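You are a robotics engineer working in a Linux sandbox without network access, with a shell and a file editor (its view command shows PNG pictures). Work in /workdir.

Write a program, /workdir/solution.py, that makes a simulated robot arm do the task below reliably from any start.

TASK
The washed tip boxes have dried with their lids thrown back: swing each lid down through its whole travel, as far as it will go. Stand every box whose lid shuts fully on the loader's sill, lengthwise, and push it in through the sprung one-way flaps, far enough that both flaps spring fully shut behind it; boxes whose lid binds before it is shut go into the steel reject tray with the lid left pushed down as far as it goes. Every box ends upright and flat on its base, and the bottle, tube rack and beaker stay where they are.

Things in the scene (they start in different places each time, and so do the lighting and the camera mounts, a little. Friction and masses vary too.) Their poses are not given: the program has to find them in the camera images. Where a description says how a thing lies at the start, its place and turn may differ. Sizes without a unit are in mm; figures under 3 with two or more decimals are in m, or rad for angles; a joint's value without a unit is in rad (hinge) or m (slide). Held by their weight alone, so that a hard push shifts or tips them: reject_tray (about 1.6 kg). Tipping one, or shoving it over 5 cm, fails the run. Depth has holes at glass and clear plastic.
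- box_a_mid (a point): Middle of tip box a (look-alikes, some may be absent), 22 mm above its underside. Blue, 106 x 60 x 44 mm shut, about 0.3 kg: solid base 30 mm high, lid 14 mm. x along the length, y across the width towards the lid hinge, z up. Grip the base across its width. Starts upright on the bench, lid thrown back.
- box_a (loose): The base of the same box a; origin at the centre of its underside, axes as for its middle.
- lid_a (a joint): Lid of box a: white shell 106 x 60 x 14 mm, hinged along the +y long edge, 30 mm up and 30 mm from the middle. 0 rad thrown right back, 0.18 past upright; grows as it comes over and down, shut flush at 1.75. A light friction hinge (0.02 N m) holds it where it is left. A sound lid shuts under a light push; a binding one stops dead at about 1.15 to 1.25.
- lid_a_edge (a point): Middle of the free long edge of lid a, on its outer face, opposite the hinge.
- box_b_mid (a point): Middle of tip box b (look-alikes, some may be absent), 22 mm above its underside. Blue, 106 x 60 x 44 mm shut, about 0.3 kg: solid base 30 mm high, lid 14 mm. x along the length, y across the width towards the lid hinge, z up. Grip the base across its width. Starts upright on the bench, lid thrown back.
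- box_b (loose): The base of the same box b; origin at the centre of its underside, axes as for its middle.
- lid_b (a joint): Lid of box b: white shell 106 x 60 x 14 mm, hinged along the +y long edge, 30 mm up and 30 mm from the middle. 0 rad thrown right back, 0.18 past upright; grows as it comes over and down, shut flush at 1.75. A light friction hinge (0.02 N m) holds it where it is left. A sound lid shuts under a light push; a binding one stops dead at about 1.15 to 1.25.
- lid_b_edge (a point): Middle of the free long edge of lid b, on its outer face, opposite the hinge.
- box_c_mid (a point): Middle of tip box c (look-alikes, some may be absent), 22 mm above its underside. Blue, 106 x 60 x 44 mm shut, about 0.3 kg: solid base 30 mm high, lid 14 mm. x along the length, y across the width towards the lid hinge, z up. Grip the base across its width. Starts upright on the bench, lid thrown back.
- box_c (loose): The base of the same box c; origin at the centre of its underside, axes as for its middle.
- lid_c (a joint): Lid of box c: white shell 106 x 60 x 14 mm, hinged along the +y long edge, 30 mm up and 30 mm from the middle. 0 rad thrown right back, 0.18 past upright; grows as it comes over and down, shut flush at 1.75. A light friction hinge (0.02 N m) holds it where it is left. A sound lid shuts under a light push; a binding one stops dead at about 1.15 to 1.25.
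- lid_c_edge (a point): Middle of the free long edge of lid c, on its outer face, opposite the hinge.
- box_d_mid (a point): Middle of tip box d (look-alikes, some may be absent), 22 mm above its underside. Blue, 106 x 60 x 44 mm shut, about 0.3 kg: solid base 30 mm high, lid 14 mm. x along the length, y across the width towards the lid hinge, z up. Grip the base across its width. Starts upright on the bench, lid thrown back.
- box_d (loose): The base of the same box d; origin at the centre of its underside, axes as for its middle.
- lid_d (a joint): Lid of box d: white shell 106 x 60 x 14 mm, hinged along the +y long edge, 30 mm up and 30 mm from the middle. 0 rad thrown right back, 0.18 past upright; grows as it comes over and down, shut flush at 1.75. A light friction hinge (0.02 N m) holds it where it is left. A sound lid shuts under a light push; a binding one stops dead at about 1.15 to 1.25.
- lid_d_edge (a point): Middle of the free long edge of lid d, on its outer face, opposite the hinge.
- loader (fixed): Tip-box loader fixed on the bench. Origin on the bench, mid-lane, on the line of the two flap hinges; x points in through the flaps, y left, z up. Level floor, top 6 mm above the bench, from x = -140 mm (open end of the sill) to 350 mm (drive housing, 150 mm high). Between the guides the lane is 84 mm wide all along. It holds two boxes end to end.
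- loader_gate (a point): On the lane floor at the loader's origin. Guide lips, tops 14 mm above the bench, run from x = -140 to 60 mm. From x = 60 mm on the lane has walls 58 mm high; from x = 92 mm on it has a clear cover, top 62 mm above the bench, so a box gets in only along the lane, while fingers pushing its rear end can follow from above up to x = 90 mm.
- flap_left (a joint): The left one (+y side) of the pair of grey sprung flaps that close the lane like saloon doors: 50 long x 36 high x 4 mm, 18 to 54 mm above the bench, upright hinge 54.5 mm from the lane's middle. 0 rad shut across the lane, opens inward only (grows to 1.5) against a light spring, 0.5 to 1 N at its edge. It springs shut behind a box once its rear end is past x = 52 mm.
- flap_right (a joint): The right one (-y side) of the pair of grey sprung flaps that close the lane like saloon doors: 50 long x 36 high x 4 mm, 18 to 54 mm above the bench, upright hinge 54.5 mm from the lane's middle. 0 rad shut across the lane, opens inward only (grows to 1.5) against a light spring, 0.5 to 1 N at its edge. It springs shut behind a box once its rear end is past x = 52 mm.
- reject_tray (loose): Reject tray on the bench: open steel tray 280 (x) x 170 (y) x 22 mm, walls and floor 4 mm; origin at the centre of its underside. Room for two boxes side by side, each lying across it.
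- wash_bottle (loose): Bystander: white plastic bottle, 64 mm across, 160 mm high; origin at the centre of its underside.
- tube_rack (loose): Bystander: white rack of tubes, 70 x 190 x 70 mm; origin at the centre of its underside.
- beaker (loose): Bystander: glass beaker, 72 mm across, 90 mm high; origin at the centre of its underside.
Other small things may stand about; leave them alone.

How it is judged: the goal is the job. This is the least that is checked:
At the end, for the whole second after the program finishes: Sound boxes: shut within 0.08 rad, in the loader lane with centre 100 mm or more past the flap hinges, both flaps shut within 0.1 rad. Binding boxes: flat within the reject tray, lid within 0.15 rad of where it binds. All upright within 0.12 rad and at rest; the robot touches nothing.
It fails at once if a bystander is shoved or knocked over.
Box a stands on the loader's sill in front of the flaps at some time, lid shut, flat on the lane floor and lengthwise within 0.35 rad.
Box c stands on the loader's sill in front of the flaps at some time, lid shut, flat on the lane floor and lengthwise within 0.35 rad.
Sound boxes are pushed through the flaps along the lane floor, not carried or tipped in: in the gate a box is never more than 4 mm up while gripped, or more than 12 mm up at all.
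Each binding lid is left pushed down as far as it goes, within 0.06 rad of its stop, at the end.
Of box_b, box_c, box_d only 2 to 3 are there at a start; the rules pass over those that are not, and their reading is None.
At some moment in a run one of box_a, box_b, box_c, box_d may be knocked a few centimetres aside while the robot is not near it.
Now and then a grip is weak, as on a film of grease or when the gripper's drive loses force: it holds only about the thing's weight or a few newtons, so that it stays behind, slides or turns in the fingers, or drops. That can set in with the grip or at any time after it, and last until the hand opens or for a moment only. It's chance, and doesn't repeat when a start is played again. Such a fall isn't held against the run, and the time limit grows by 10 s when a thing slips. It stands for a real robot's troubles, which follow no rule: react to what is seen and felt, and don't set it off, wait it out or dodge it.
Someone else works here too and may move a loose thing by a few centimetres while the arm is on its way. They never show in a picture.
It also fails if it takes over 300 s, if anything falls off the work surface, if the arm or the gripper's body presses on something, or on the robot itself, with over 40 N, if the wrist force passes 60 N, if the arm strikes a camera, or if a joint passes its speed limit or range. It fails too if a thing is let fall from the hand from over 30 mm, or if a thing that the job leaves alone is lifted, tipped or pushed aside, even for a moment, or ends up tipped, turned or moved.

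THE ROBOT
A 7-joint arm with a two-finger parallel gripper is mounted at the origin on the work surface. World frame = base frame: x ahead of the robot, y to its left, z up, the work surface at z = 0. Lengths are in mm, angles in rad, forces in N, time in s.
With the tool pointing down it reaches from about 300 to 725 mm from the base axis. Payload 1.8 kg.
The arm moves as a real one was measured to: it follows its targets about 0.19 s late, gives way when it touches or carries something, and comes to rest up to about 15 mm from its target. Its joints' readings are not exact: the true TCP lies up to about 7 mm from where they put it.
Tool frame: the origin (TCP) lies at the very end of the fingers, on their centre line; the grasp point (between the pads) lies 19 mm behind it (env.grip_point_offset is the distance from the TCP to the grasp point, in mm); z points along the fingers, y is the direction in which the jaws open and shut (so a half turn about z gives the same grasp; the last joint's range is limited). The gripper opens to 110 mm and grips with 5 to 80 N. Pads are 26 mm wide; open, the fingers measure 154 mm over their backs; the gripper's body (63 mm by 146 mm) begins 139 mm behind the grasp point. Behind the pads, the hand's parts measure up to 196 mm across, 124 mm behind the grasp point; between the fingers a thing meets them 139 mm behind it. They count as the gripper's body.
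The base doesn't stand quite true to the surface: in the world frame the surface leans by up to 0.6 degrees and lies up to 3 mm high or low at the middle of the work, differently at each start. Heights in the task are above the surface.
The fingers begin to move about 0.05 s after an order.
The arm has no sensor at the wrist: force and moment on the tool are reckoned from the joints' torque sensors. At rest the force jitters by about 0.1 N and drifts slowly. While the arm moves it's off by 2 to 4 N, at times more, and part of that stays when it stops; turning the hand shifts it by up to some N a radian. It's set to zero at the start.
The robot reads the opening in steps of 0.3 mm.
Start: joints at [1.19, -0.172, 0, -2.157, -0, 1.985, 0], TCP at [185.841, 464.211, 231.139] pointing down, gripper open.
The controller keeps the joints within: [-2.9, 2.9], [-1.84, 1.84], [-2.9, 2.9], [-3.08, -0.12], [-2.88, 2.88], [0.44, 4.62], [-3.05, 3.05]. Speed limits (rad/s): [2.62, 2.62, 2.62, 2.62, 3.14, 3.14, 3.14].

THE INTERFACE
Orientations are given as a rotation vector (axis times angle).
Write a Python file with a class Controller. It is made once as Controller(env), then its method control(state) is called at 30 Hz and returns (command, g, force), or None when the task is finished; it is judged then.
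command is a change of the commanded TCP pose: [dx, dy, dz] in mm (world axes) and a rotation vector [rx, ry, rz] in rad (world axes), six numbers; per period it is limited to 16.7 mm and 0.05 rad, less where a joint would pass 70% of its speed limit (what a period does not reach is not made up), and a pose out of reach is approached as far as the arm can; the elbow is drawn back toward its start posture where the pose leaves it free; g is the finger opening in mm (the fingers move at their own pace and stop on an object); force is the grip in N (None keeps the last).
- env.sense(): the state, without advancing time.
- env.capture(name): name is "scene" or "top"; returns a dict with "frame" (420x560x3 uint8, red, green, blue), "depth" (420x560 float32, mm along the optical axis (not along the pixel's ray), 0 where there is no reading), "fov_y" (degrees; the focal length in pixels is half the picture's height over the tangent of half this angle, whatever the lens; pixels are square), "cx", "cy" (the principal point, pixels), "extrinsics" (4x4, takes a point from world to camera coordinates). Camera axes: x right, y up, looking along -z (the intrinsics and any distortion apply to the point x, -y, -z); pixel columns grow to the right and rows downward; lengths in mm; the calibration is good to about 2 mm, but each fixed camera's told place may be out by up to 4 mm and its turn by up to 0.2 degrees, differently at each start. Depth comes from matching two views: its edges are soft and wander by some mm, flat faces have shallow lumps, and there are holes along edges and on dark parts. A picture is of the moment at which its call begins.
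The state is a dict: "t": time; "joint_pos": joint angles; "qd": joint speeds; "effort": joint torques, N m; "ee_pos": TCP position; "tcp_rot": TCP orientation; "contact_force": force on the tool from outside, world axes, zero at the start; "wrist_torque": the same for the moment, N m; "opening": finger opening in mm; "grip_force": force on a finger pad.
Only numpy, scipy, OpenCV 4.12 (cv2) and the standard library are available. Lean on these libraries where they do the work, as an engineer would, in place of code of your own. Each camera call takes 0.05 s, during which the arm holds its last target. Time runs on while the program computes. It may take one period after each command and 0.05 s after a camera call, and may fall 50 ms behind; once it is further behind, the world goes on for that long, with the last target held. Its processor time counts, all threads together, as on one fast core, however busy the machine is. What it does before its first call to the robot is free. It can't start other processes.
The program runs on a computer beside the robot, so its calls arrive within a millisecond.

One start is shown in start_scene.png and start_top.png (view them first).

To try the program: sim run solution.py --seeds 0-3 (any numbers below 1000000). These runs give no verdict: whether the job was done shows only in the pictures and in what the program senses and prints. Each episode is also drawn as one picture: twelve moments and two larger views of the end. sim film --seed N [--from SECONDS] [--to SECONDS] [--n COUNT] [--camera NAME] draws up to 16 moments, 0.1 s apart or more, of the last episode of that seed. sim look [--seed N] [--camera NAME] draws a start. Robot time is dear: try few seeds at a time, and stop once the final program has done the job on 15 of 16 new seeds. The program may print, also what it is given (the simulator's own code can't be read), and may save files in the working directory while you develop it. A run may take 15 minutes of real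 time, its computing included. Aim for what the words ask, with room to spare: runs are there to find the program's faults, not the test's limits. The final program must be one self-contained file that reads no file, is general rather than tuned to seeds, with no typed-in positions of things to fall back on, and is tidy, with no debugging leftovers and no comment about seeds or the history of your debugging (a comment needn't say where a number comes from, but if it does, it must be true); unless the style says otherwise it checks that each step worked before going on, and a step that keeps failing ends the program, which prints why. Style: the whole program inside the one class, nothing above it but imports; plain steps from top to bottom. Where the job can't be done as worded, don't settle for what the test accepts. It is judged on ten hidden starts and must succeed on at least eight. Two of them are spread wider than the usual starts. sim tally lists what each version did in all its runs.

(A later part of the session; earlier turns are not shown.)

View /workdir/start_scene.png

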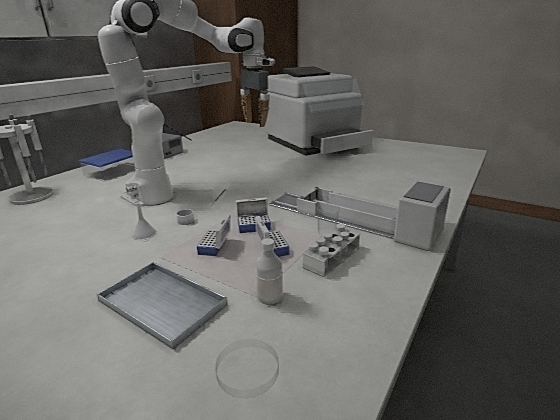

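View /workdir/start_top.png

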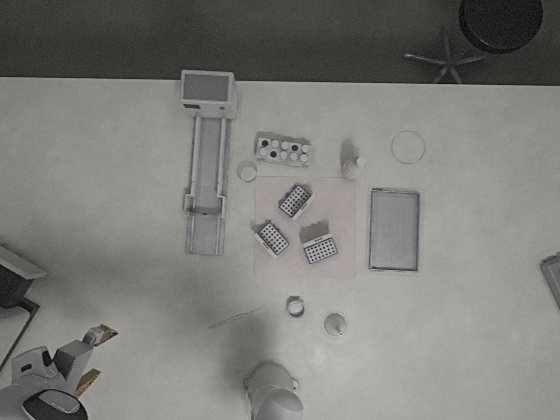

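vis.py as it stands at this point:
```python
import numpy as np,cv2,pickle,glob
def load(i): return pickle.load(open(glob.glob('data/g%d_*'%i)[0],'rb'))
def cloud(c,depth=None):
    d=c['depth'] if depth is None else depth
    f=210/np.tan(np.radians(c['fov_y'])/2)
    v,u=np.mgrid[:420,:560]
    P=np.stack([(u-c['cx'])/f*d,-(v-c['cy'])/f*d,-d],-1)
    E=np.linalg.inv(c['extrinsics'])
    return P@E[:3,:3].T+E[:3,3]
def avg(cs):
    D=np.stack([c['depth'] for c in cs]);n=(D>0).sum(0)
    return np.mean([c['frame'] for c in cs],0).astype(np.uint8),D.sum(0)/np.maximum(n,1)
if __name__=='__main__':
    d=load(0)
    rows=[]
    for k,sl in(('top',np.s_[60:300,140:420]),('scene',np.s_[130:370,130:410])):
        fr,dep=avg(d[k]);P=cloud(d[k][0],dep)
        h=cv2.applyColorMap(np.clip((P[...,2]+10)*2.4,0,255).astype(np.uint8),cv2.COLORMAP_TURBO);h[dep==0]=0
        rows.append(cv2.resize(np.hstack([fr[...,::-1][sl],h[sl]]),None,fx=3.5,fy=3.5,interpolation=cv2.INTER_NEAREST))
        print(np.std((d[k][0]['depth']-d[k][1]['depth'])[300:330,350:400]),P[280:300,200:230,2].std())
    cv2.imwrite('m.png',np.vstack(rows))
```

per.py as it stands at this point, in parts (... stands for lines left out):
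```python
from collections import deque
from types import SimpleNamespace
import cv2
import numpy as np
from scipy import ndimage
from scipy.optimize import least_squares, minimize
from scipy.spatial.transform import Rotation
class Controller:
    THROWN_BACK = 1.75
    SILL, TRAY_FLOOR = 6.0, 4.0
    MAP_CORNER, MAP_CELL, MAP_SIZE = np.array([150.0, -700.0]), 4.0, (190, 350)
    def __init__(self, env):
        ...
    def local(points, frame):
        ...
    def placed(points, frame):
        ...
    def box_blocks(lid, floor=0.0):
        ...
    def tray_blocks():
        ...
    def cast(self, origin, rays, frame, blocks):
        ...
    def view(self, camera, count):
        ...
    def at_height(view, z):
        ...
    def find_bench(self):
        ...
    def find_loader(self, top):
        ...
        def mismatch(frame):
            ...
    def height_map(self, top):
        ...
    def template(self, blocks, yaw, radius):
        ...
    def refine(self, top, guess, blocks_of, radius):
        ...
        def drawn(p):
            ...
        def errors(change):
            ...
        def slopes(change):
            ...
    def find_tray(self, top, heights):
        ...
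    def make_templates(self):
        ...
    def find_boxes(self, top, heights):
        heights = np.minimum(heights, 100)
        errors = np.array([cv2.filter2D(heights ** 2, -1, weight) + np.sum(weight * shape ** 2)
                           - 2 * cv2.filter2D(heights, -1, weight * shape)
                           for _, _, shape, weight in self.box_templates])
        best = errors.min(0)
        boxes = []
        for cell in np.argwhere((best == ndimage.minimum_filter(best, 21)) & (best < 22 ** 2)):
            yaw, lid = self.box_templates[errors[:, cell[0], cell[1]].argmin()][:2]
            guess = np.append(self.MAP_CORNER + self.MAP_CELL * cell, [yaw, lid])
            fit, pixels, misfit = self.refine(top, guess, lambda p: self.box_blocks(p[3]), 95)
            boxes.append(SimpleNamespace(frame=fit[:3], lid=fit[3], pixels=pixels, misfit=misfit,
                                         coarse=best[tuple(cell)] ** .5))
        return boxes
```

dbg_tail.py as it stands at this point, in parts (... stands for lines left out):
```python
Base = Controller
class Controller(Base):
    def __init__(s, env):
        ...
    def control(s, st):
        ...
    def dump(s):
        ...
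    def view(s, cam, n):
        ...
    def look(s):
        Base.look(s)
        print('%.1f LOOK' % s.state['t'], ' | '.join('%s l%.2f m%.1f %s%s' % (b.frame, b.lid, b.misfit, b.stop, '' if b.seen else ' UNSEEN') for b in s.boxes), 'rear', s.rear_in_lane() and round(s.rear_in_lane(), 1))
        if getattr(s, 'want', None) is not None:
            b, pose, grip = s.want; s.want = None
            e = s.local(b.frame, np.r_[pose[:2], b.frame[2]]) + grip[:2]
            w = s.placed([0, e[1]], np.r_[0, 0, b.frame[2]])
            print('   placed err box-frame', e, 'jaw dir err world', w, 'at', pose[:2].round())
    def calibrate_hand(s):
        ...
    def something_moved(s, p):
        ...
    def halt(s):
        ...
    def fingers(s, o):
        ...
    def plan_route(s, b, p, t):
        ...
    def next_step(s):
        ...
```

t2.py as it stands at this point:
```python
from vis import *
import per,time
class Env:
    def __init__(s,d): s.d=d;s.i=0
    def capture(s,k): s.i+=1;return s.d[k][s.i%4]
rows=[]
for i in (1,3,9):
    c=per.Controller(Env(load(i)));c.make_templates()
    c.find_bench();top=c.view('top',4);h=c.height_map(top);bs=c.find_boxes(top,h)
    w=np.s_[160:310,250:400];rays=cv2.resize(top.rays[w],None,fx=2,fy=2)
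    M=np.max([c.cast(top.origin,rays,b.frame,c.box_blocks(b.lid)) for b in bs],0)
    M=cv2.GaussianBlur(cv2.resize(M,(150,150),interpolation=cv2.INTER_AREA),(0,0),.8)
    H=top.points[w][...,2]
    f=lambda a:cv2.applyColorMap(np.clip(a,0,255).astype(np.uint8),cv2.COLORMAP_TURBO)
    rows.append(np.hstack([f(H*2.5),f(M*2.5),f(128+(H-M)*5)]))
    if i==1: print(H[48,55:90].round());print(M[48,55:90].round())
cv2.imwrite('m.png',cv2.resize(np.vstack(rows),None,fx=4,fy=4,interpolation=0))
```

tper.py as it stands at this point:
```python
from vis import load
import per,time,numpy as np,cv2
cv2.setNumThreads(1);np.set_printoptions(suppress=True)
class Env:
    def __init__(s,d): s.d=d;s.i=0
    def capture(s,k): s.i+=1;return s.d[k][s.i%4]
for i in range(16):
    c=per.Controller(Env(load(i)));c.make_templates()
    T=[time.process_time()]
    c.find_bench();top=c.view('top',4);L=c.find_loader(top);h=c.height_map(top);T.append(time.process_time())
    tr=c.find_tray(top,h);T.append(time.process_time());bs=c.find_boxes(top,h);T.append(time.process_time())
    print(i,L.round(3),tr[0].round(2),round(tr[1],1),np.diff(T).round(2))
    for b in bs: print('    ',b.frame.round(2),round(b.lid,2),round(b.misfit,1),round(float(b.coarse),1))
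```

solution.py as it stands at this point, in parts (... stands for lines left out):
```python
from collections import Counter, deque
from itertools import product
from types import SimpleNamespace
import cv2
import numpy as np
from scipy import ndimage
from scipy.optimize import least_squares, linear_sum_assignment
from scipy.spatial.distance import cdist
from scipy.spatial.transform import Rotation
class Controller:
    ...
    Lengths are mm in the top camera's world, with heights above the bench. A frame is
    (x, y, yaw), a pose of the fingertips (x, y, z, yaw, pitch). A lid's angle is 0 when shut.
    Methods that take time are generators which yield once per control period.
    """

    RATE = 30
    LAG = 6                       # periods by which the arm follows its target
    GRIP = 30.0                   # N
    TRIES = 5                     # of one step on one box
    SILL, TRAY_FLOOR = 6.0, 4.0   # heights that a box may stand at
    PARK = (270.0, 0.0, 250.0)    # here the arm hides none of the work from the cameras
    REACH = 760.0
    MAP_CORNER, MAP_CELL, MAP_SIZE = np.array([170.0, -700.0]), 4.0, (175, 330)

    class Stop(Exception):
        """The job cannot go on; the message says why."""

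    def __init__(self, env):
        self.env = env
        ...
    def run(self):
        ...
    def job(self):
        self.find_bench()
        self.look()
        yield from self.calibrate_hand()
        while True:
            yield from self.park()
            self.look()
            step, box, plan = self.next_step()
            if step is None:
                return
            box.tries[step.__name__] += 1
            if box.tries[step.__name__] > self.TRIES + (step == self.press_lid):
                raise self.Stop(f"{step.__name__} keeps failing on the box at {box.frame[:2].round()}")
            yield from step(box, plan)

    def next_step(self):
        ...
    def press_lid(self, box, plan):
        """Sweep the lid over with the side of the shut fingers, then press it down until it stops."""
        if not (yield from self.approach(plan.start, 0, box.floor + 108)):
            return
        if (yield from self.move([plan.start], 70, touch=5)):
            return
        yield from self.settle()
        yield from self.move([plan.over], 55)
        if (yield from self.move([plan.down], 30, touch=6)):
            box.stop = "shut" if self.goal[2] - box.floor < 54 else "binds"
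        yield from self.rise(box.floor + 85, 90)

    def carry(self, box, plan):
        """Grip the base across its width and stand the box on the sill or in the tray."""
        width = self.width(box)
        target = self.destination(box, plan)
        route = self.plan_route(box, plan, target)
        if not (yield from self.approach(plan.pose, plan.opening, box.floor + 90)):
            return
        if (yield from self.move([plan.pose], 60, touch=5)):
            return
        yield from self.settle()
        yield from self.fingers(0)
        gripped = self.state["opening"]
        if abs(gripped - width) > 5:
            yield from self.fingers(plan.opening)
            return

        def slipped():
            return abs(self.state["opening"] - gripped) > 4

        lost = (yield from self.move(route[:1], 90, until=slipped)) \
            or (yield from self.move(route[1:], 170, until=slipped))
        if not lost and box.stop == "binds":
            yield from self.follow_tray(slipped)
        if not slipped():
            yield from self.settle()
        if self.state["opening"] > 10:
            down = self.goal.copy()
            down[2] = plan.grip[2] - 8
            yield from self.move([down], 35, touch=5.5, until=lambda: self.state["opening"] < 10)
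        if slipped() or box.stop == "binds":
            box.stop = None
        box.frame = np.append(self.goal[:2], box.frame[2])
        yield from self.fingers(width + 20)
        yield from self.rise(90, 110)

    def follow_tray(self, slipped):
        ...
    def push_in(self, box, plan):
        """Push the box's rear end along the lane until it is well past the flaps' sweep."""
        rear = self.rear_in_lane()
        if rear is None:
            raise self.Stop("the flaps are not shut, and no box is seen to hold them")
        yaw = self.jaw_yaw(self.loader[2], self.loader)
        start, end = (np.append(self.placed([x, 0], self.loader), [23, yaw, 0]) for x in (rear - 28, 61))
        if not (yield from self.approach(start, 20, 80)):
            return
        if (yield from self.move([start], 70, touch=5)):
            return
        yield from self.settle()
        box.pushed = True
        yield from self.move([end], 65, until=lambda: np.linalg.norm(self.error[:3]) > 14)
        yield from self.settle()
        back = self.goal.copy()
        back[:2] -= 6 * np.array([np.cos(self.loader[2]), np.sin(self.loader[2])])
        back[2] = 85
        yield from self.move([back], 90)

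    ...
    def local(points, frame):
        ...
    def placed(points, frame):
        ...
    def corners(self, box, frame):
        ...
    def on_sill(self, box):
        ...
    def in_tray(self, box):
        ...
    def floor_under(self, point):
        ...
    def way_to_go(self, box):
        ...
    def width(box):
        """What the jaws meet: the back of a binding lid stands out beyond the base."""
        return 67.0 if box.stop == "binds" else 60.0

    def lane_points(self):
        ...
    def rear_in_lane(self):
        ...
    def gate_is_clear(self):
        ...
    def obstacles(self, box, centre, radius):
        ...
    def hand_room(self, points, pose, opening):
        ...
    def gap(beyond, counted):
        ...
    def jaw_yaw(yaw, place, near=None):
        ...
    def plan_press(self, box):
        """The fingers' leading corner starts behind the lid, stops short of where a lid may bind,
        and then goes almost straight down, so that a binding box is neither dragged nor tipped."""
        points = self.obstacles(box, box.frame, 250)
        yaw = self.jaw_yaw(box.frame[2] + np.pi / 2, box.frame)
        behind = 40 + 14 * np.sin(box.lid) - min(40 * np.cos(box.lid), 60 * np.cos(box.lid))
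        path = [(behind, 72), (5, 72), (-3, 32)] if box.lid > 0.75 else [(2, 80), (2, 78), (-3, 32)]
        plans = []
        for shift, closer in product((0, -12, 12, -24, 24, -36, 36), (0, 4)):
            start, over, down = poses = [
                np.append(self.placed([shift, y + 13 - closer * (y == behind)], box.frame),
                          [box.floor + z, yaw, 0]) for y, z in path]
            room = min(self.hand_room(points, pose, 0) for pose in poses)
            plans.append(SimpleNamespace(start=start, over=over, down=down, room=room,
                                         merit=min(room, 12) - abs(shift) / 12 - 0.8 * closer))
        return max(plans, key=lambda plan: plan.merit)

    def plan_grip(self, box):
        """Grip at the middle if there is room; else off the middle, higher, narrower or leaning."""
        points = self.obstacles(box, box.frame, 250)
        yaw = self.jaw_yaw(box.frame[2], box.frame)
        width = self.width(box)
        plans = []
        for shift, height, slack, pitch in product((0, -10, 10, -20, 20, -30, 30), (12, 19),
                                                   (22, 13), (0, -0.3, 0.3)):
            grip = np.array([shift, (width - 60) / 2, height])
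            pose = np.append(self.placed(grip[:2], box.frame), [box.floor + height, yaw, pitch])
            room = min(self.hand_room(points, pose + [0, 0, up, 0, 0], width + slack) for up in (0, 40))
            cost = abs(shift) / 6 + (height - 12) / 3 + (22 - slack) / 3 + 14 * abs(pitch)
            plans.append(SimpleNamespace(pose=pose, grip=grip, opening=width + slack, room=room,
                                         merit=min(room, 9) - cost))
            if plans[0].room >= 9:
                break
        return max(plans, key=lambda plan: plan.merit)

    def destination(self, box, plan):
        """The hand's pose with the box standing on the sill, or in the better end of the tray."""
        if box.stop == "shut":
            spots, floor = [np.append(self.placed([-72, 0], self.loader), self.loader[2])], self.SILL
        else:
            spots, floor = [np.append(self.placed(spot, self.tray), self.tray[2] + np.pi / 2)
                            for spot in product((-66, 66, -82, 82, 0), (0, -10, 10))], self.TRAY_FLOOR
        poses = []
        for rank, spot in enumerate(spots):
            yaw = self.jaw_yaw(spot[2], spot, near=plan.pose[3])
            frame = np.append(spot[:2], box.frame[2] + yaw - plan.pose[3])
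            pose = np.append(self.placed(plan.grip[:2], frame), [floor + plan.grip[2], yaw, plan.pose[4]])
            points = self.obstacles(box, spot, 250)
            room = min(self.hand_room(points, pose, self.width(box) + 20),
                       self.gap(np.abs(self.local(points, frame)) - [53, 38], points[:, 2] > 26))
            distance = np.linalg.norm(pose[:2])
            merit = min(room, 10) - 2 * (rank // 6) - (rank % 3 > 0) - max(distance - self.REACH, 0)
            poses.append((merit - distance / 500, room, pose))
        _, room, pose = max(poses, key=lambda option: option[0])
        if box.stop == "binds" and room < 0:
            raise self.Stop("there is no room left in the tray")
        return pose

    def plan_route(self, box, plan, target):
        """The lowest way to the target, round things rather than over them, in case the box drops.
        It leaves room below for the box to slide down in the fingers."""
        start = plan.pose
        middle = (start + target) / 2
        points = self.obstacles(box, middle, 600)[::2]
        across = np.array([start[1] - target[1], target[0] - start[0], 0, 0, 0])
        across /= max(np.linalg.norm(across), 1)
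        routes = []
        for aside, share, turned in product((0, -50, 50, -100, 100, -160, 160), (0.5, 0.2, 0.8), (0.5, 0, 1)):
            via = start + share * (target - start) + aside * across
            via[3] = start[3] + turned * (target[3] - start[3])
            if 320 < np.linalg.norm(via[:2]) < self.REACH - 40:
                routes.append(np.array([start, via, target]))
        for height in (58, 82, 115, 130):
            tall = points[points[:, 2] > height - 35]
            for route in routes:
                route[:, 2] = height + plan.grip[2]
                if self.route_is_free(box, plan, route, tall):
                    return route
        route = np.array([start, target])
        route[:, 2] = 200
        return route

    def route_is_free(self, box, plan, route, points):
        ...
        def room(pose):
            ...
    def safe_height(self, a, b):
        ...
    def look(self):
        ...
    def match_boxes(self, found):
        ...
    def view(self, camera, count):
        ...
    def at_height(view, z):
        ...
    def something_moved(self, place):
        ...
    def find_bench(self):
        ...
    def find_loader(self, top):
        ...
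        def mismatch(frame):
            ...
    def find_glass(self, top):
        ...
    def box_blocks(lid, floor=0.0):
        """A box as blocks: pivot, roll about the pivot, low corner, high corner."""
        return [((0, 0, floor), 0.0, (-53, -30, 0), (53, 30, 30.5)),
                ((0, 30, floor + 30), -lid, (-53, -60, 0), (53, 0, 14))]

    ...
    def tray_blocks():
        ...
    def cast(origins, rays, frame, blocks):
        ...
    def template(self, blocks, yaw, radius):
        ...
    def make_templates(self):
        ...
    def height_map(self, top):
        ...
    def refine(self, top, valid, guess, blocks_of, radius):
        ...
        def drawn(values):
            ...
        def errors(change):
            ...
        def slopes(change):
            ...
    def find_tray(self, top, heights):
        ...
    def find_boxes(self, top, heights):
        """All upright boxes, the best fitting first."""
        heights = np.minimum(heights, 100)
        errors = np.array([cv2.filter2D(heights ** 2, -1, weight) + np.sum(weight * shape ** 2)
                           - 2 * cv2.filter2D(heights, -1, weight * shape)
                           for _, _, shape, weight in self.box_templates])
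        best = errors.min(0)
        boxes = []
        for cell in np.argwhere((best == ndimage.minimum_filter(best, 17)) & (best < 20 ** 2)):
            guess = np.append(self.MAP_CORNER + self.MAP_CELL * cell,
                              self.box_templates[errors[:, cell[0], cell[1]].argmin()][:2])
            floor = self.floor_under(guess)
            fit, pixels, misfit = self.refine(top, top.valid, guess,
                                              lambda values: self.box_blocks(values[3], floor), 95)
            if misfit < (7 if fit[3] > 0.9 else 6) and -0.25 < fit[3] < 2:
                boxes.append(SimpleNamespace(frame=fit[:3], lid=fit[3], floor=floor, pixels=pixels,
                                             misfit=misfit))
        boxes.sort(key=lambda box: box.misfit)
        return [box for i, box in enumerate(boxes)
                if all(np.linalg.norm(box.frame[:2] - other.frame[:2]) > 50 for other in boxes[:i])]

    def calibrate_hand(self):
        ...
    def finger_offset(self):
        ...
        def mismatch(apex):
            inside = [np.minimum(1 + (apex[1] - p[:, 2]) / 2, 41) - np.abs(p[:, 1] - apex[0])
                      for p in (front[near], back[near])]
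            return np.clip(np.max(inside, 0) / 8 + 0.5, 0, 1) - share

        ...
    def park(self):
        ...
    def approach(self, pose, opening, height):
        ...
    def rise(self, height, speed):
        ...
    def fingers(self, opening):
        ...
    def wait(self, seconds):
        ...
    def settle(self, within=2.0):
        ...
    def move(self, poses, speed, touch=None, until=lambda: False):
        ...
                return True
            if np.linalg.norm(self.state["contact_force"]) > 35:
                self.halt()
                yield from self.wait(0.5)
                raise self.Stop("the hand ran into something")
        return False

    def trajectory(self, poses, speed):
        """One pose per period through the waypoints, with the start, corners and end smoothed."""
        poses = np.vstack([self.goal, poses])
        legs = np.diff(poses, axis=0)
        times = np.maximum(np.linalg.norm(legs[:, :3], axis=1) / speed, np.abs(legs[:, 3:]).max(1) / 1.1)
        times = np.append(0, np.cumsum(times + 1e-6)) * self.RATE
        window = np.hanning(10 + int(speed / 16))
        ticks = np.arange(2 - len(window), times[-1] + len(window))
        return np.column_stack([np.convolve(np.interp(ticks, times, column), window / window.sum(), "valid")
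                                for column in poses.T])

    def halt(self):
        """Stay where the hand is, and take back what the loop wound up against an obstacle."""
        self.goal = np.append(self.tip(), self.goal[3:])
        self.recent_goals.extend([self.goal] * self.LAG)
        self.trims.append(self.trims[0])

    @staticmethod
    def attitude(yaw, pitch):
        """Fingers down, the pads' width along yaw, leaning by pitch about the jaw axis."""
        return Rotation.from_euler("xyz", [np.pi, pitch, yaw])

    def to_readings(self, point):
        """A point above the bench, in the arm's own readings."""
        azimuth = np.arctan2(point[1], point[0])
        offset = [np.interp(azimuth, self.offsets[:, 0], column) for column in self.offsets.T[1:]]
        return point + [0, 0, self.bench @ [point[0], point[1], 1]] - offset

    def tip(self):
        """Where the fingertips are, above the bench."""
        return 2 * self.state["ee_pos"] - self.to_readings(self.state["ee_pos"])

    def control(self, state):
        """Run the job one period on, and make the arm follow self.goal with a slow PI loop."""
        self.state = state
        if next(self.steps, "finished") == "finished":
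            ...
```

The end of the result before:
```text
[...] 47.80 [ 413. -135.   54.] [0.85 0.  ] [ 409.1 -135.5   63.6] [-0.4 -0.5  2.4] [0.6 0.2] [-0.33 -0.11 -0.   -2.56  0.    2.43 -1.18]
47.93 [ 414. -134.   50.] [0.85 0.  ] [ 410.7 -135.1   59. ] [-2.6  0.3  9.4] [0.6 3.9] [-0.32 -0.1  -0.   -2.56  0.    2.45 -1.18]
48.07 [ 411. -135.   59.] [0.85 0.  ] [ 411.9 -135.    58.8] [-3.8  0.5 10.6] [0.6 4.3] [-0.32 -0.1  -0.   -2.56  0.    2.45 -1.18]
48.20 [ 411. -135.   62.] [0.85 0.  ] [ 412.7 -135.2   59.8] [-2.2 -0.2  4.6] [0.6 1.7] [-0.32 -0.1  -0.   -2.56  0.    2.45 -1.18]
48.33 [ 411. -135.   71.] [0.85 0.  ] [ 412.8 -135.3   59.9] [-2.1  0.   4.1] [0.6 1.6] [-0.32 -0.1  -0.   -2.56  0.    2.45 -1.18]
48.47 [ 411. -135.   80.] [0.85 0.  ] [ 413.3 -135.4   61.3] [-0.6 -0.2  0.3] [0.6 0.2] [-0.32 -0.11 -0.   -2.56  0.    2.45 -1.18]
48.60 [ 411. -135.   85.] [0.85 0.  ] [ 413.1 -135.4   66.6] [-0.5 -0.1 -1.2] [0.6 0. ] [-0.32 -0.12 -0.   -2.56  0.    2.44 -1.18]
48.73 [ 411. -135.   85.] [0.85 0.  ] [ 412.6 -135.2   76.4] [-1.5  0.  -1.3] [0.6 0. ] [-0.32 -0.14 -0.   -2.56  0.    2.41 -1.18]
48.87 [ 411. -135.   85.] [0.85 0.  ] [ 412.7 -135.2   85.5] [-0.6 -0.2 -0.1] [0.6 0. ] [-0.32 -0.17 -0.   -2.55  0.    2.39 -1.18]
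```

```bash
cd /workdir; python3 - <<'E'
import pickle,numpy as np
np.set_printoptions(suppress=True,precision=2,linewidth=200)
L=pickle.load(open('logs/580_330.pkl','rb'))[0]
qd=np.gradient(L[:,14:],L[:,0],axis=0);print(abs(qd).max(0))
e=L[6:,6:9]-L[:-6,1:4];n=np.linalg.norm(e,axis=1)
from scipy import ndimage as ni
for i in np.where((n==ni.maximum_filter(n,60))&(n>9))[0]: print('%.1f'%L[i,0],L[i,1:6],e[i],abs(qd[i-10:i+10]).max(0))
E
```

```text
[0.71 1.44 0.71 1.48 0.47 1.96 1.65]
2.8 [234.33 432.55 225.73   1.08  -0.12] [ 2.08 10.47  2.43] [0.4  0.59 0.25 0.85 0.17 0.86 0.  ]
6.4 [493.54 226.6  200.     0.42  -0.75] [5.71 8.11 0.68] [0.53 0.33 0.02 0.29 0.01 0.06 0.  ]
7.5 [509.69 -96.06 200.    -0.17  -0.75] [-11.1    2.03   0.97] [0.55 0.38 0.09 0.29 0.   0.12 0.09]
10.4 [ 470.25 -177.67  209.26   -0.4    -0.61] [ 7.73 -7.85 -7.53] [0.29 1.09 0.18 0.02 0.24 1.85 0.16]
13.5 [294.16 -16.72 231.81  -0.57   0.  ] [-4.24  7.84  7.89] [0.32 0.57 0.04 0.   0.05 0.58 0.65]
21.6 [ 423.4  -152.28   67.51   -1.45    0.  ] [  2.83  -2.11 -11.82] [0.01 0.23 0.   0.1  0.   0.31 0.01]
23.9 [ 379.62 -108.83  160.67   -1.38    0.  ] [ 8.68 -9.01 -6.9 ] [0.28 1.17 0.16 0.34 0.11 0.81 0.04]
27.4 [374.55 -59.26 216.23  -0.82   0.  ] [-10.21   6.94   8.12] [0.1  1.26 0.42 0.77 0.26 0.56 1.32]
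28.4 [ 608.51 -191.87  140.65    0.02    0.  ] [ 9.64 -7.02 -8.8 ] [0.26 1.01 0.13 0.98 0.26 0.12 1.28]
33.2 [ 632.52 -192.44   72.      0.03    0.  ] [-7.35  2.44  6.21] [0.01 0.22 0.03 0.33 0.01 0.15 0.04]
34.7 [ 663.5  -191.63   55.33    0.03    0.  ] [-0.25 -0.99 12.57] [0.   0.03 0.   0.03 0.01 0.   0.  ]
37.9 [470.71 -98.37 220.36   0.03   0.  ] [29.59 -3.07 41.26] [0.12 1.4  0.1  1.41 0.02 0.21 0.18]
49.3 [506.88  33.78  67.03  -1.05   0.  ] [  2.29   0.35 -11.95] [0.02 0.21 0.01 0.09 0.01 0.3  0.  ]
51.6 [452.84  26.08 153.52  -1.05   0.  ] [12.92  0.49 -8.12] [0.01 1.14 0.07 0.55 0.   0.62 0.07]
55.4 [388.37  -6.14 210.84  -1.05   0.  ] [-11.83   0.51   9.33] [0.03 1.34 0.   0.82 0.01 0.59 0.03]
62.3 [631.08 -68.72  52.39  -1.06   0.  ] [-2.29  1.75 11.03] [0.   0.06 0.   0.   0.   0.03 0.01]
65.0 [521.18 -46.9  162.42  -1.06   0.  ] [19.48 -2.6   0.53] [0.   1.35 0.07 1.08 0.   0.27 0.07]
68.8 [352.96 -39.18 241.03  -1.16   0.  ] [-10.87  10.18   6.01] [0.21 1.2  0.12 0.8  0.11 0.43 0.09]
70.2 [ 675.1  -191.35  206.19   -1.55    0.  ] [10.6  -5.97 -6.39] [0.11 0.94 0.02 1.27 0.1  0.39 0.18]
76.1 [ 675.41 -191.5    30.     -1.55    0.  ] [  1.56  -0.31 -10.76] [0.   0.17 0.   0.06 0.   0.24 0.  ]
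77.5 [ 635.11 -217.88   70.     -1.54    0.  ] [ 8.98 -0.57 -6.46] [0.23 0.39 0.03 0.57 0.01 0.23 0.29]
83.8 [ 415.4  -365.24   38.55   -1.51    0.  ] [  3.21  -2.08 -10.26] [0.01 0.25 0.01 0.1  0.01 0.32 0.01]
86.4 [ 390.28 -302.15  146.59   -1.46    0.  ] [  9.55 -11.4   -6.56] [0.22 1.03 0.2  0.71 0.   0.34 0.12]
87.8 [270.    0.  250.   -1.2   0. ] [-5.88  7.44 -5.56] [0.42 0.49 0.11 0.06 0.14 0.34 0.28]
91.4 [ 405.06 -364.2   140.19    0.05    0.  ] [ 2.97 -9.28 -7.1 ] [0.26 0.96 0.2  0.7  0.45 0.18 1.59]
96.3 [ 407.88 -364.68   58.14    0.06    0.  ] [-2.23  2.14 13.41] [0.03 0.07 0.03 0.05 0.01 0.11 0.01]
98.9 [ 380.95 -298.09  146.96    0.06    0.  ] [  9.16 -11.03  -7.04] [0.2  1.04 0.24 0.67 0.   0.37 0.38]
102.7 [374.1   28.66 189.3    0.31   0.  ] [-9.92 -1.88  9.59] [0.25 1.24 0.05 0.55 0.15 0.73 0.38]
108.9 [458.66  51.95  30.     0.51   0.  ] [-0.33 -0.7  -9.9 ] [0.01 0.27 0.01 0.06 0.   0.32 0.  ]
115.2 [506.71 335.19   5.71  -0.09   0.  ] [ 2.1   1.53 11.04] [0.02 0.07 0.02 0.01 0.01 0.07 0.01]
118.8 [451.   255.46 155.09  -0.09   0.  ] [14.93  9.18 -1.47] [0.18 1.2  0.2  0.95 0.02 0.26 0.33]
122.5 [311.05  89.77 221.18  -0.09   0.  ] [ -3.25 -10.37   4.33] [0.29 0.89 0.47 0.36 0.33 0.53 0.56]
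123.6 [426.18 341.55 140.35  -0.09   0.  ] [ 3.1   8.62 -6.91] [0.2  0.96 0.17 0.71 0.25 0.2  0.45]
126.4 [426.69 342.66  62.5   -0.09   0.  ] [-0.29 -2.32  9.59] [0.04 0.16 0.04 0.07 0.   0.22 0.  ]
135.5 [486.58 192.87 175.45  -0.09   0.  ] [24.88  6.33 29.04] [0.14 1.35 0.13 1.39 0.   0.21 0.26]
139.0 [376.92 -21.33 217.62   0.08   0.  ] [-11.61   2.35   8.37] [0.05 1.31 0.23 0.79 0.11 0.57 0.79]
140.1 [630.67 -71.96 140.76   0.5    0.  ] [11.38 -4.66 -8.69] [0.2  1.09 0.11 1.   0.24 0.1  0.72]
145.7 [633.17 -72.46  33.     0.5    0.  ] [  0.35   0.65 -11.85] [0.01 0.2  0.01 0.06 0.01 0.26 0.01]
152.2 [ 544.5  -355.27    4.51    1.63    0.  ] [ 1.51 -1.5  11.09] [0.   0.06 0.   0.01 0.   0.08 0.  ]
155.9 [ 470.59 -259.39  159.06    1.51    0.  ] [14.23 -6.25  2.75] [0.15 1.25 0.18 1.14 0.   0.07 0.64]
157.3 [270.    0.  250.    1.2   0. ] [-7.56  7.2  -6.32] [0.28 0.66 0.11 0.18 0.13 0.38 0.48]
160.6 [ 533.   -352.61  140.7     0.05    0.  ] [  6.23 -10.07  -8.42] [0.12 0.93 0.12 0.93 0.04 0.13 0.58]
165.7 [ 537.39 -354.75   57.15    0.04    0.  ] [-2.75  1.91 10.02] [0.   0.08 0.01 0.02 0.01 0.08 0.  ]
168.5 [ 453.02 -244.54  163.19    0.04    0.  ] [16.01 -6.3   3.36] [0.19 1.29 0.18 1.1  0.02 0.18 0.32]
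172.2 [346.69 -81.79 195.45   0.09   0.  ] [-6.16  9.86  7.25] [0.17 1.14 0.35 0.48 0.26 0.7  0.49]
178.5 [ 424.66 -164.95   33.      0.13    0.  ] [ -0.7    1.29 -10.55] [0.01 0.29 0.01 0.07 0.   0.33 0.  ]
189.7 [449.88 254.56 155.18  -0.09   0.  ] [14.59  8.97 -1.16] [0.18 1.19 0.2  0.94 0.02 0.26 0.34]
193.1 [310.82  89.86 221.16  -0.09   0.  ] [ -3.28 -10.45   4.3 ] [0.3  0.89 0.47 0.35 0.33 0.53 0.56]
194.3 [425.21 341.66 140.35  -0.09   0.  ] [ 3.07  8.61 -6.94] [0.2  0.96 0.17 0.71 0.25 0.2  0.45]
197.0 [425.7  342.75  62.5   -0.09   0.  ] [-0.28 -2.33  9.61] [0.04 0.16 0.04 0.07 0.   0.22 0.  ]
206.2 [486.58 192.87 175.45  -0.09   0.  ] [24.96  6.56 29.17] [0.15 1.36 0.13 1.39 0.01 0.21 0.26]
```

```bash
cd /workdir; python3 - <<'E'
s=open('solution.py').read()
def rep(a,b,n=1):
    global s
    assert s.count(a)>=1,a
    s=s.replace(a,b)
def between(a,b,new):
    global s
    i=s.index(a);j=s.index(b,i);s=s[:i]+new+s[j:]
rep("GRIP = 30.0 ","GRIP = 20.0 ")
rep("    REACH = 760.0\n","    STRAIGHT = 720.0              # shoulder to wrist with the elbow straight\n")
between("    def trajectory(","    def halt(",'''    def trajectory(self, poses, speed):
        """One pose per period through the waypoints, with the start, corners and end smoothed.
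        It keeps the elbow bent and the joints slow: the arm leaves its path when they hurry."""
        poses = np.vstack([self.goal, poses])
        poses = np.vstack([np.linspace(a, b, 20) for a, b in zip(poses, poses[1:])])
        for _ in range(3):
            excess = np.maximum(self.stretch(poses) - (self.STRAIGHT - 12), 0)
            poses[:, :2] *= 1 - (excess / np.linalg.norm(poses[:, :2], axis=1))[:, None]
        azimuth = np.arctan2(poses[:, 1], poses[:, 0])
        elbow = 2 * np.arccos(self.stretch(poses) / self.STRAIGHT)
        joints = np.column_stack([azimuth / 0.8, elbow / 0.8, (poses[:, 3] - azimuth) / 1.3, poses[:, 4] / 0.6])
        times = np.maximum(np.linalg.norm(np.diff(poses[:, :3], axis=0), axis=1) / speed,
                           np.abs(np.diff(joints, axis=0)).max(1))
        times = np.append(0, np.cumsum(times + 1e-6)) * self.RATE
        window = np.hanning(10 + int(speed / 16))
        ticks = np.arange(2 - len(window), times[-1] + len(window))
        return np.column_stack([np.convolve(np.interp(ticks, times, column), window / window.sum(), "valid")
                                for column in poses.T])

    @staticmethod
    def stretch(poses):
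        """Distance from the shoulder to the wrist, near enough, with the fingertips at poses."""
        x, y, z, yaw, pitch = np.transpose(poses)
        out = np.hypot(x + 345 * np.sin(pitch) * np.cos(yaw), y + 345 * np.sin(pitch) * np.sin(yaw))
        return np.hypot(out - 88, z + 345 * np.cos(pitch) - 333)

    def strain(self, pose):
        """How far the pose, or the hover above it, is beyond easy reach."""
        return max(self.stretch([*pose[:2], 110, *pose[3:]]) - (self.STRAIGHT - 35), 0)

''')
rep("max(distance - self.REACH, 0)","self.strain(pose) / 2")
rep("if 320 < np.linalg.norm(via[:2]) < self.REACH - 40:","if 320 < np.linalg.norm(via[:2]) < 720:")
between("        plans = []\n        for shift, closer","        return max(plans",'''        plans = []
        for shift, closer, pitch in product((0, -12, 12, -24, 24, -36, 36), (0, 4), (0, -0.2, 0.2)):
            start, over, down = poses = [
                np.append(self.placed([shift, y + 13 - closer * (y == behind)], box.frame),
                          [box.floor + z, yaw, pitch]) for y, z in path]
            room = min(self.hand_room(points, pose, 0) for pose in poses)
            cost = abs(shift) / 12 + 0.8 * closer + 25 * abs(pitch) + self.strain(start) / 3
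            plans.append(SimpleNamespace(start=start, over=over, down=down, room=room,
                                         merit=min(room, 12) - cost))
''')
rep('''            cost = abs(shift) / 6 + (height - 12) / 3 + (22 - slack) / 3 + 14 * abs(pitch)
''','''            cost = abs(shift) / 6 + (height - 12) / 3 + (22 - slack) / 3 + 14 * abs(pitch) \\
                + self.strain(pose) / 4
''')
rep("            if plans[0].room >= 9:","            if plans[0].merit >= 9:")
rep('''        start, end = (np.append(self.placed([x, 0], self.loader), [23, yaw, 0]) for x in (rear - 28, 61))
''','''        start, end = (np.append(self.placed([x, 0], self.loader), [23, yaw, 0]) for x in (rear - 28, 61))
        end[4] = -np.cos(yaw - self.loader[2]) * min(self.strain(end) / 250, 0.3)   # leaning adds reach
''')
rep('self.goal[2] - box.floor < 54','self.goal[2] - box.floor < 52')
rep("np.minimum(1 + (apex[1] - p[:, 2]) / 2, 41)","np.minimum((apex[1] - p[:, 2]) / 2, 41)")
rep("if abs(gripped - width) > 5:","if not 55 < gripped < width + 4:")
rep('return 67.0 if','return 66.0 if')
between("            guess = np.append(self.MAP_CORNER + self.MAP_CELL * cell,","            if misfit < (7",'''            yaw, lid = self.box_templates[errors[:, cell[0], cell[1]].argmin()][:2]
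            frame = np.append(self.MAP_CORNER + self.MAP_CELL * cell, yaw)
            floor = self.floor_under(frame)
            # From above, a lid leaning forward looks much like one leaning back: try both.
            guesses = [np.append(self.placed([0, 55 * (lid - other)], frame), [yaw, other])
                       for other in ((1.35, 1.75) if lid > 1.2 else (lid,))]
            fit, pixels, misfit = min((self.refine(top, top.valid, guess,
                                                   lambda values: self.box_blocks(values[3], floor), 90)
                                       for guess in guesses), key=lambda result: result[2])
''')
rep('''            yield from self.park()
            self.look()
''','''            yield from self.park()
            for _ in range(3):   # a box that is just sliding is missed
                self.look()
                if all(box.seen or box.pushed for box in self.boxes):
                    break
''')
open('solution.py','w').write(s)
E
cat > tper.py <<'E'
from vis import load
import solution,time,numpy as np,cv2,cProfile
cv2.setNumThreads(1);np.set_printoptions(suppress=True,precision=1)
class Env:
    def __init__(s,d): s.d=d;s.i=0
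    def capture(s,k): s.i+=1;return s.d[k][s.i%4]
    def sense(s): return s.d['st']
for i in range(16):
    c=solution.Controller(Env(load(i)));c.find_bench();t=time.process_time();c.look()
    print(i,'%.2f'%(time.process_time()-t),*['%s l%.2f m%.1f'%(b.frame,b.lid,b.misfit) for b in c.boxes])
cProfile.run('c.look()',sort='tottime')
E
OMP_NUM_THREADS=1 python3 tper.py | head -36
```

```text
0 1.73 [ 423.5 -163.8    0.1] l1.47 m2.2 [505.   36.    3.7] l1.46 m2.2 [634.8 -74.9   0.5] l1.49 m2.4 [ 678.1 -190.9    1.6] l1.58 m2.6
1 1.71 [ 326.3 -305.2    4.5] l1.55 m2.0 [ 623.4 -292.9    5.7] l1.65 m2.3 [ 612.5 -139.5    0.5] l1.36 m2.6 [ 419.  -127.7    2.4] l1.51 m3.9
2 1.62 [ 567.1 -110.     0.4] l1.67 m2.6 [ 634.7 -263.3    4.1] l1.38 m3.6 [ 385.8 -204.7    3.8] l1.59 m3.9
3 2.10 [ 477.  -241.3    0.7] l1.44 m2.4 [503.6  -2.4   2.9] l1.68 m3.3 [651.4 -45.7   5.4] l1.52 m3.4
4 1.75 [467.  -60.9   0.8] l1.53 m2.2 [ 434.  -225.9    2.6] l1.42 m2.4 [619.3  58.9   5. ] l1.55 m3.7
5 1.67 [570.4 -40.9   5.4] l1.40 m2.8 [458.2  72.4   4.8] l1.41 m2.8 [ 439.3 -227.3    2.2] l1.69 m4.1
6 1.67 [585.2 -53.6   2.7] l1.48 m2.0 [499.2  67.    4.5] l1.43 m2.3 [ 409.4 -163.4    4.6] l1.67 m2.6
7 1.69 [ 528.4 -136.7    1.4] l1.40 m2.1 [433.6  60.7   3.1] l1.53 m2.6 [700.6  15.7   1.9] l1.56 m2.6
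8 1.70 [560.  -12.3   3.6] l1.49 m1.9 [ 419.2 -108.9    4.4] l1.63 m1.9 [ 692.9 -190.     2.6] l1.49 m2.3 [ 336.7 -310.5    1.7] l1.50 m4.1
9 1.88 [501.4   0.3   3.2] l1.51 m2.3 [ 374.7 -271.2    4.8] l1.59 m2.5 [658.8 -83.7   2.5] l1.37 m2.9 [ 613.6 -234.7    4.6] l1.56 m4.4
10 1.76 [ 656.6 -147.5    0.5] l1.64 m2.0 [ 404.5 -236.1   -0.1] l1.67 m2.5 [686.1  65.3   1.9] l1.59 m2.5 [437.  -12.3   4.7] l1.47 m2.8
11 1.84 [ 503.7 -125.3    0.7] l1.43 m2.2 [438.6  40.4   2.8] l1.42 m2.3 [ 387.3 -297.6    1.9] l1.63 m4.0
12 1.87 [ 480.7 -175.     1.9] l1.40 m2.1 [436.3  -5.4   3.9] l1.58 m2.3 [619.1  21.2   1.4] l1.43 m2.3 [ 658.6 -122.4    3.5] l1.50 m4.1
13 1.77 [467.4 -56.4   3.1] l1.53 m2.0 [ 599.4 -157.9    4.4] l1.39 m2.2 [ 451.4 -211.9    0.5] l1.66 m2.3 [680.5 -24.9   0.1] l1.61 m3.3
14 1.71 [ 512.5 -114.8    4.4] l1.38 m2.2 [458.6  11.    3.3] l1.36 m2.3 [674.2  31.8   4.2] l1.61 m4.0
15 1.48 [464.1  55.1   5.8] l1.49 m2.1 [ 410.7 -248.4    1.7] l1.44 m2.7 [ 699.  -107.3    1.1] l1.64 m2.8
         110980 function calls in 1.472 seconds

   Ordered by: internal time

   ncalls  tottime  percall  cumtime  percall filename:lineno(function)
      261    0.728    0.003    0.728    0.003 {filter2D}
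      540    0.268    0.000    0.384    0.001 solution.py:513(cast)
     2732    0.125    0.000    0.125    0.000 {method 'reduce' of 'numpy.ufunc' objects}
       12    0.045    0.004    0.045    0.004 solution.py:431(at_height)
     4668    0.041    0.000    0.068    0.000 _index_tricks_impl.py:344(__getitem__)
     9914    0.025    0.000    0.025    0.000 {built-in method numpy.array}
      531    0.024    0.000    0.433    0.001 solution.py:568(errors)
        2    0.022    0.011    0.036    0.018 solution.py:214(lane_points)
      540    0.018    0.000    0.018    0.000 {GaussianBlur}
        9    0.016    0.002    0.593    0.066 solution.py:553(refine)
        2    0.012    0.006    0.021    0.011 solution.py:412(view)
      549    0.010    0.000    0.010    0.000 {resize}
        1    0.010    0.010    1.107    1.107 solution.py:593(find_boxes)
       13    0.010    0.001    0.010    0.001 solution.py:180(local)
       15    0.009    0.001    0.009    0.001 {built-in method scipy.ndimage._nd_image.binary_erosion}
Traceback (most recent call last):
  File "/workdir/tper.py", line 11, in <module>
    cProfile.run('c.look()',sort='tottime')
    ~~~~~~~~~~~~^^^^^^^^^^^^^^^^^^^^^^^^^^^
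BrokenPipeError: [Errno 32] Broken pipe
```

```bash
cd /workdir; sed -i '/^cProfile/d' tper.py; cp solution.py keep.py; python3 - <<'E'
s=open('solution.py').read()
s=s.replace('''                ((0, 30, floor + 30), -lid, (-53, -60, 0), (53, 0, 14))]''','''                ((0, 30, floor + 30), -lid, (-53, -60, 12), (53, 0, 14)),
                ((0, 30, floor + 30), -lid, (-53, -60, 0), (53, -57, 14)),
                ((0, 30, floor + 30), -lid, (-53, -3, 0), (53, 0, 14))]''')
open('solution.py','w').write(s)
E
OMP_NUM_THREADS=1 python3 tper.py; cp keep.py solution.py; sed -i 's/for i in (1,3,9)/for i in (8,12,9)/; s/import per,/import solution as per,/; s/c.make_templates()//; s/c.find_bench();top=.*/c.find_bench();c.look();top=c.top;bs=c.boxes/; s/c.cast(top.origin,rays,b.frame,c.box_blocks(b.lid))/c.cast(top.origin[:,None],rays.reshape(-1,3).T,b.frame,c.box_blocks(b.lid)).reshape(300,300)/; s/^rows=/    def sense(s): return s.d["st"]\nrows=/' t2.py; python3 t2.py
```

View /workdir/m.png

```text
0 2.27 [ 423.7 -163.7    0.1] l1.47 m2.1 [505.   36.    3.7] l1.46 m2.2 [634.6 -75.2   0.5] l1.49 m2.4 [ 678.  -190.7    1.6] l1.58 m2.7
1 2.09 [ 326.4 -304.9    4.5] l1.55 m2.2 [ 424.9 -121.2    2.4] l1.66 m2.3 [ 623.  -292.7    5.7] l1.65 m2.4 [ 612.5 -139.5    0.5] l1.36 m2.6
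2 1.77 [ 567.8 -111.3    0.4] l1.70 m2.2 [ 383.6 -201.2    3.8] l1.66 m2.6 [ 630.8 -260.2    4.1] l1.46 m2.7
3 1.87 [ 477.4 -241.1    0.7] l1.44 m2.3 [503.9  -0.4   2.9] l1.71 m2.3 [648.7 -47.6   5.4] l1.58 m2.5
4 1.93 [ 435.  -224.     2.6] l1.46 m2.1 [467.  -60.9   0.8] l1.53 m2.2 [616.5  58.1   5. ] l1.59 m2.4
5 1.91 [ 441.4 -225.6    2.2] l1.73 m2.2 [570.3 -40.9   5.4] l1.40 m2.7 [458.2  72.2   4.8] l1.41 m2.8
6 1.93 [585.2 -53.6   2.7] l1.48 m2.0 [499.1  66.9   4.5] l1.43 m2.3 [ 409.  -163.2    4.6] l1.68 m2.5
7 2.13 [ 528.4 -136.6    1.4] l1.40 m2.1 [433.6  60.7   3.1] l1.53 m2.6 [700.7  15.7   1.9] l1.56 m2.6
8 1.78 [560.2 -12.2   3.6] l1.49 m1.9 [ 419.5 -108.8    4.4] l1.62 m2.0 [ 692.7 -189.7    2.6] l1.50 m2.4 [ 339.9 -309.5    1.7] l1.55 m2.7
9 1.95 [501.4   0.3   3.2] l1.51 m2.3 [ 374.7 -270.7    4.8] l1.59 m2.6 [ 605.3 -233.3    4.6] l1.71 m2.8 [658.7 -83.5   2.5] l1.37 m2.9
10 1.96 [ 656.8 -147.4    0.5] l1.63 m2.0 [ 404.5 -236.1   -0.1] l1.67 m2.5 [686.   65.3   1.9] l1.59 m2.5 [437.  -12.3   4.7] l1.47 m2.8
11 2.33 [ 503.7 -125.3    0.7] l1.43 m2.2 [438.7  40.4   2.8] l1.42 m2.2 [ 389.6 -296.5    1.9] l1.66 m2.7
12 2.31 [ 480.5 -174.7    1.9] l1.40 m2.1 [619.1  21.1   1.4] l1.43 m2.3 [436.4  -5.4   3.9] l1.57 m2.3 [ 655.6 -115.     3.5] l1.63 m2.4
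13 2.24 [467.6 -55.2   3.1] l1.55 m2.0 [ 452.2 -212.2    0.5] l1.67 m2.1 [ 599.5 -157.7    4.4] l1.39 m2.2 [680.1 -26.7   0.1] l1.64 m2.8
14 1.88 [ 512.6 -114.7    4.4] l1.38 m2.2 [458.6  11.    3.3] l1.36 m2.3 [672.6  33.1   4.1] l1.64 m2.6
15 2.00 [464.2  55.1   5.8] l1.49 m2.1 [ 410.8 -248.1    1.7] l1.44 m2.7 [ 698.9 -107.3    1.1] l1.64 m2.8
```

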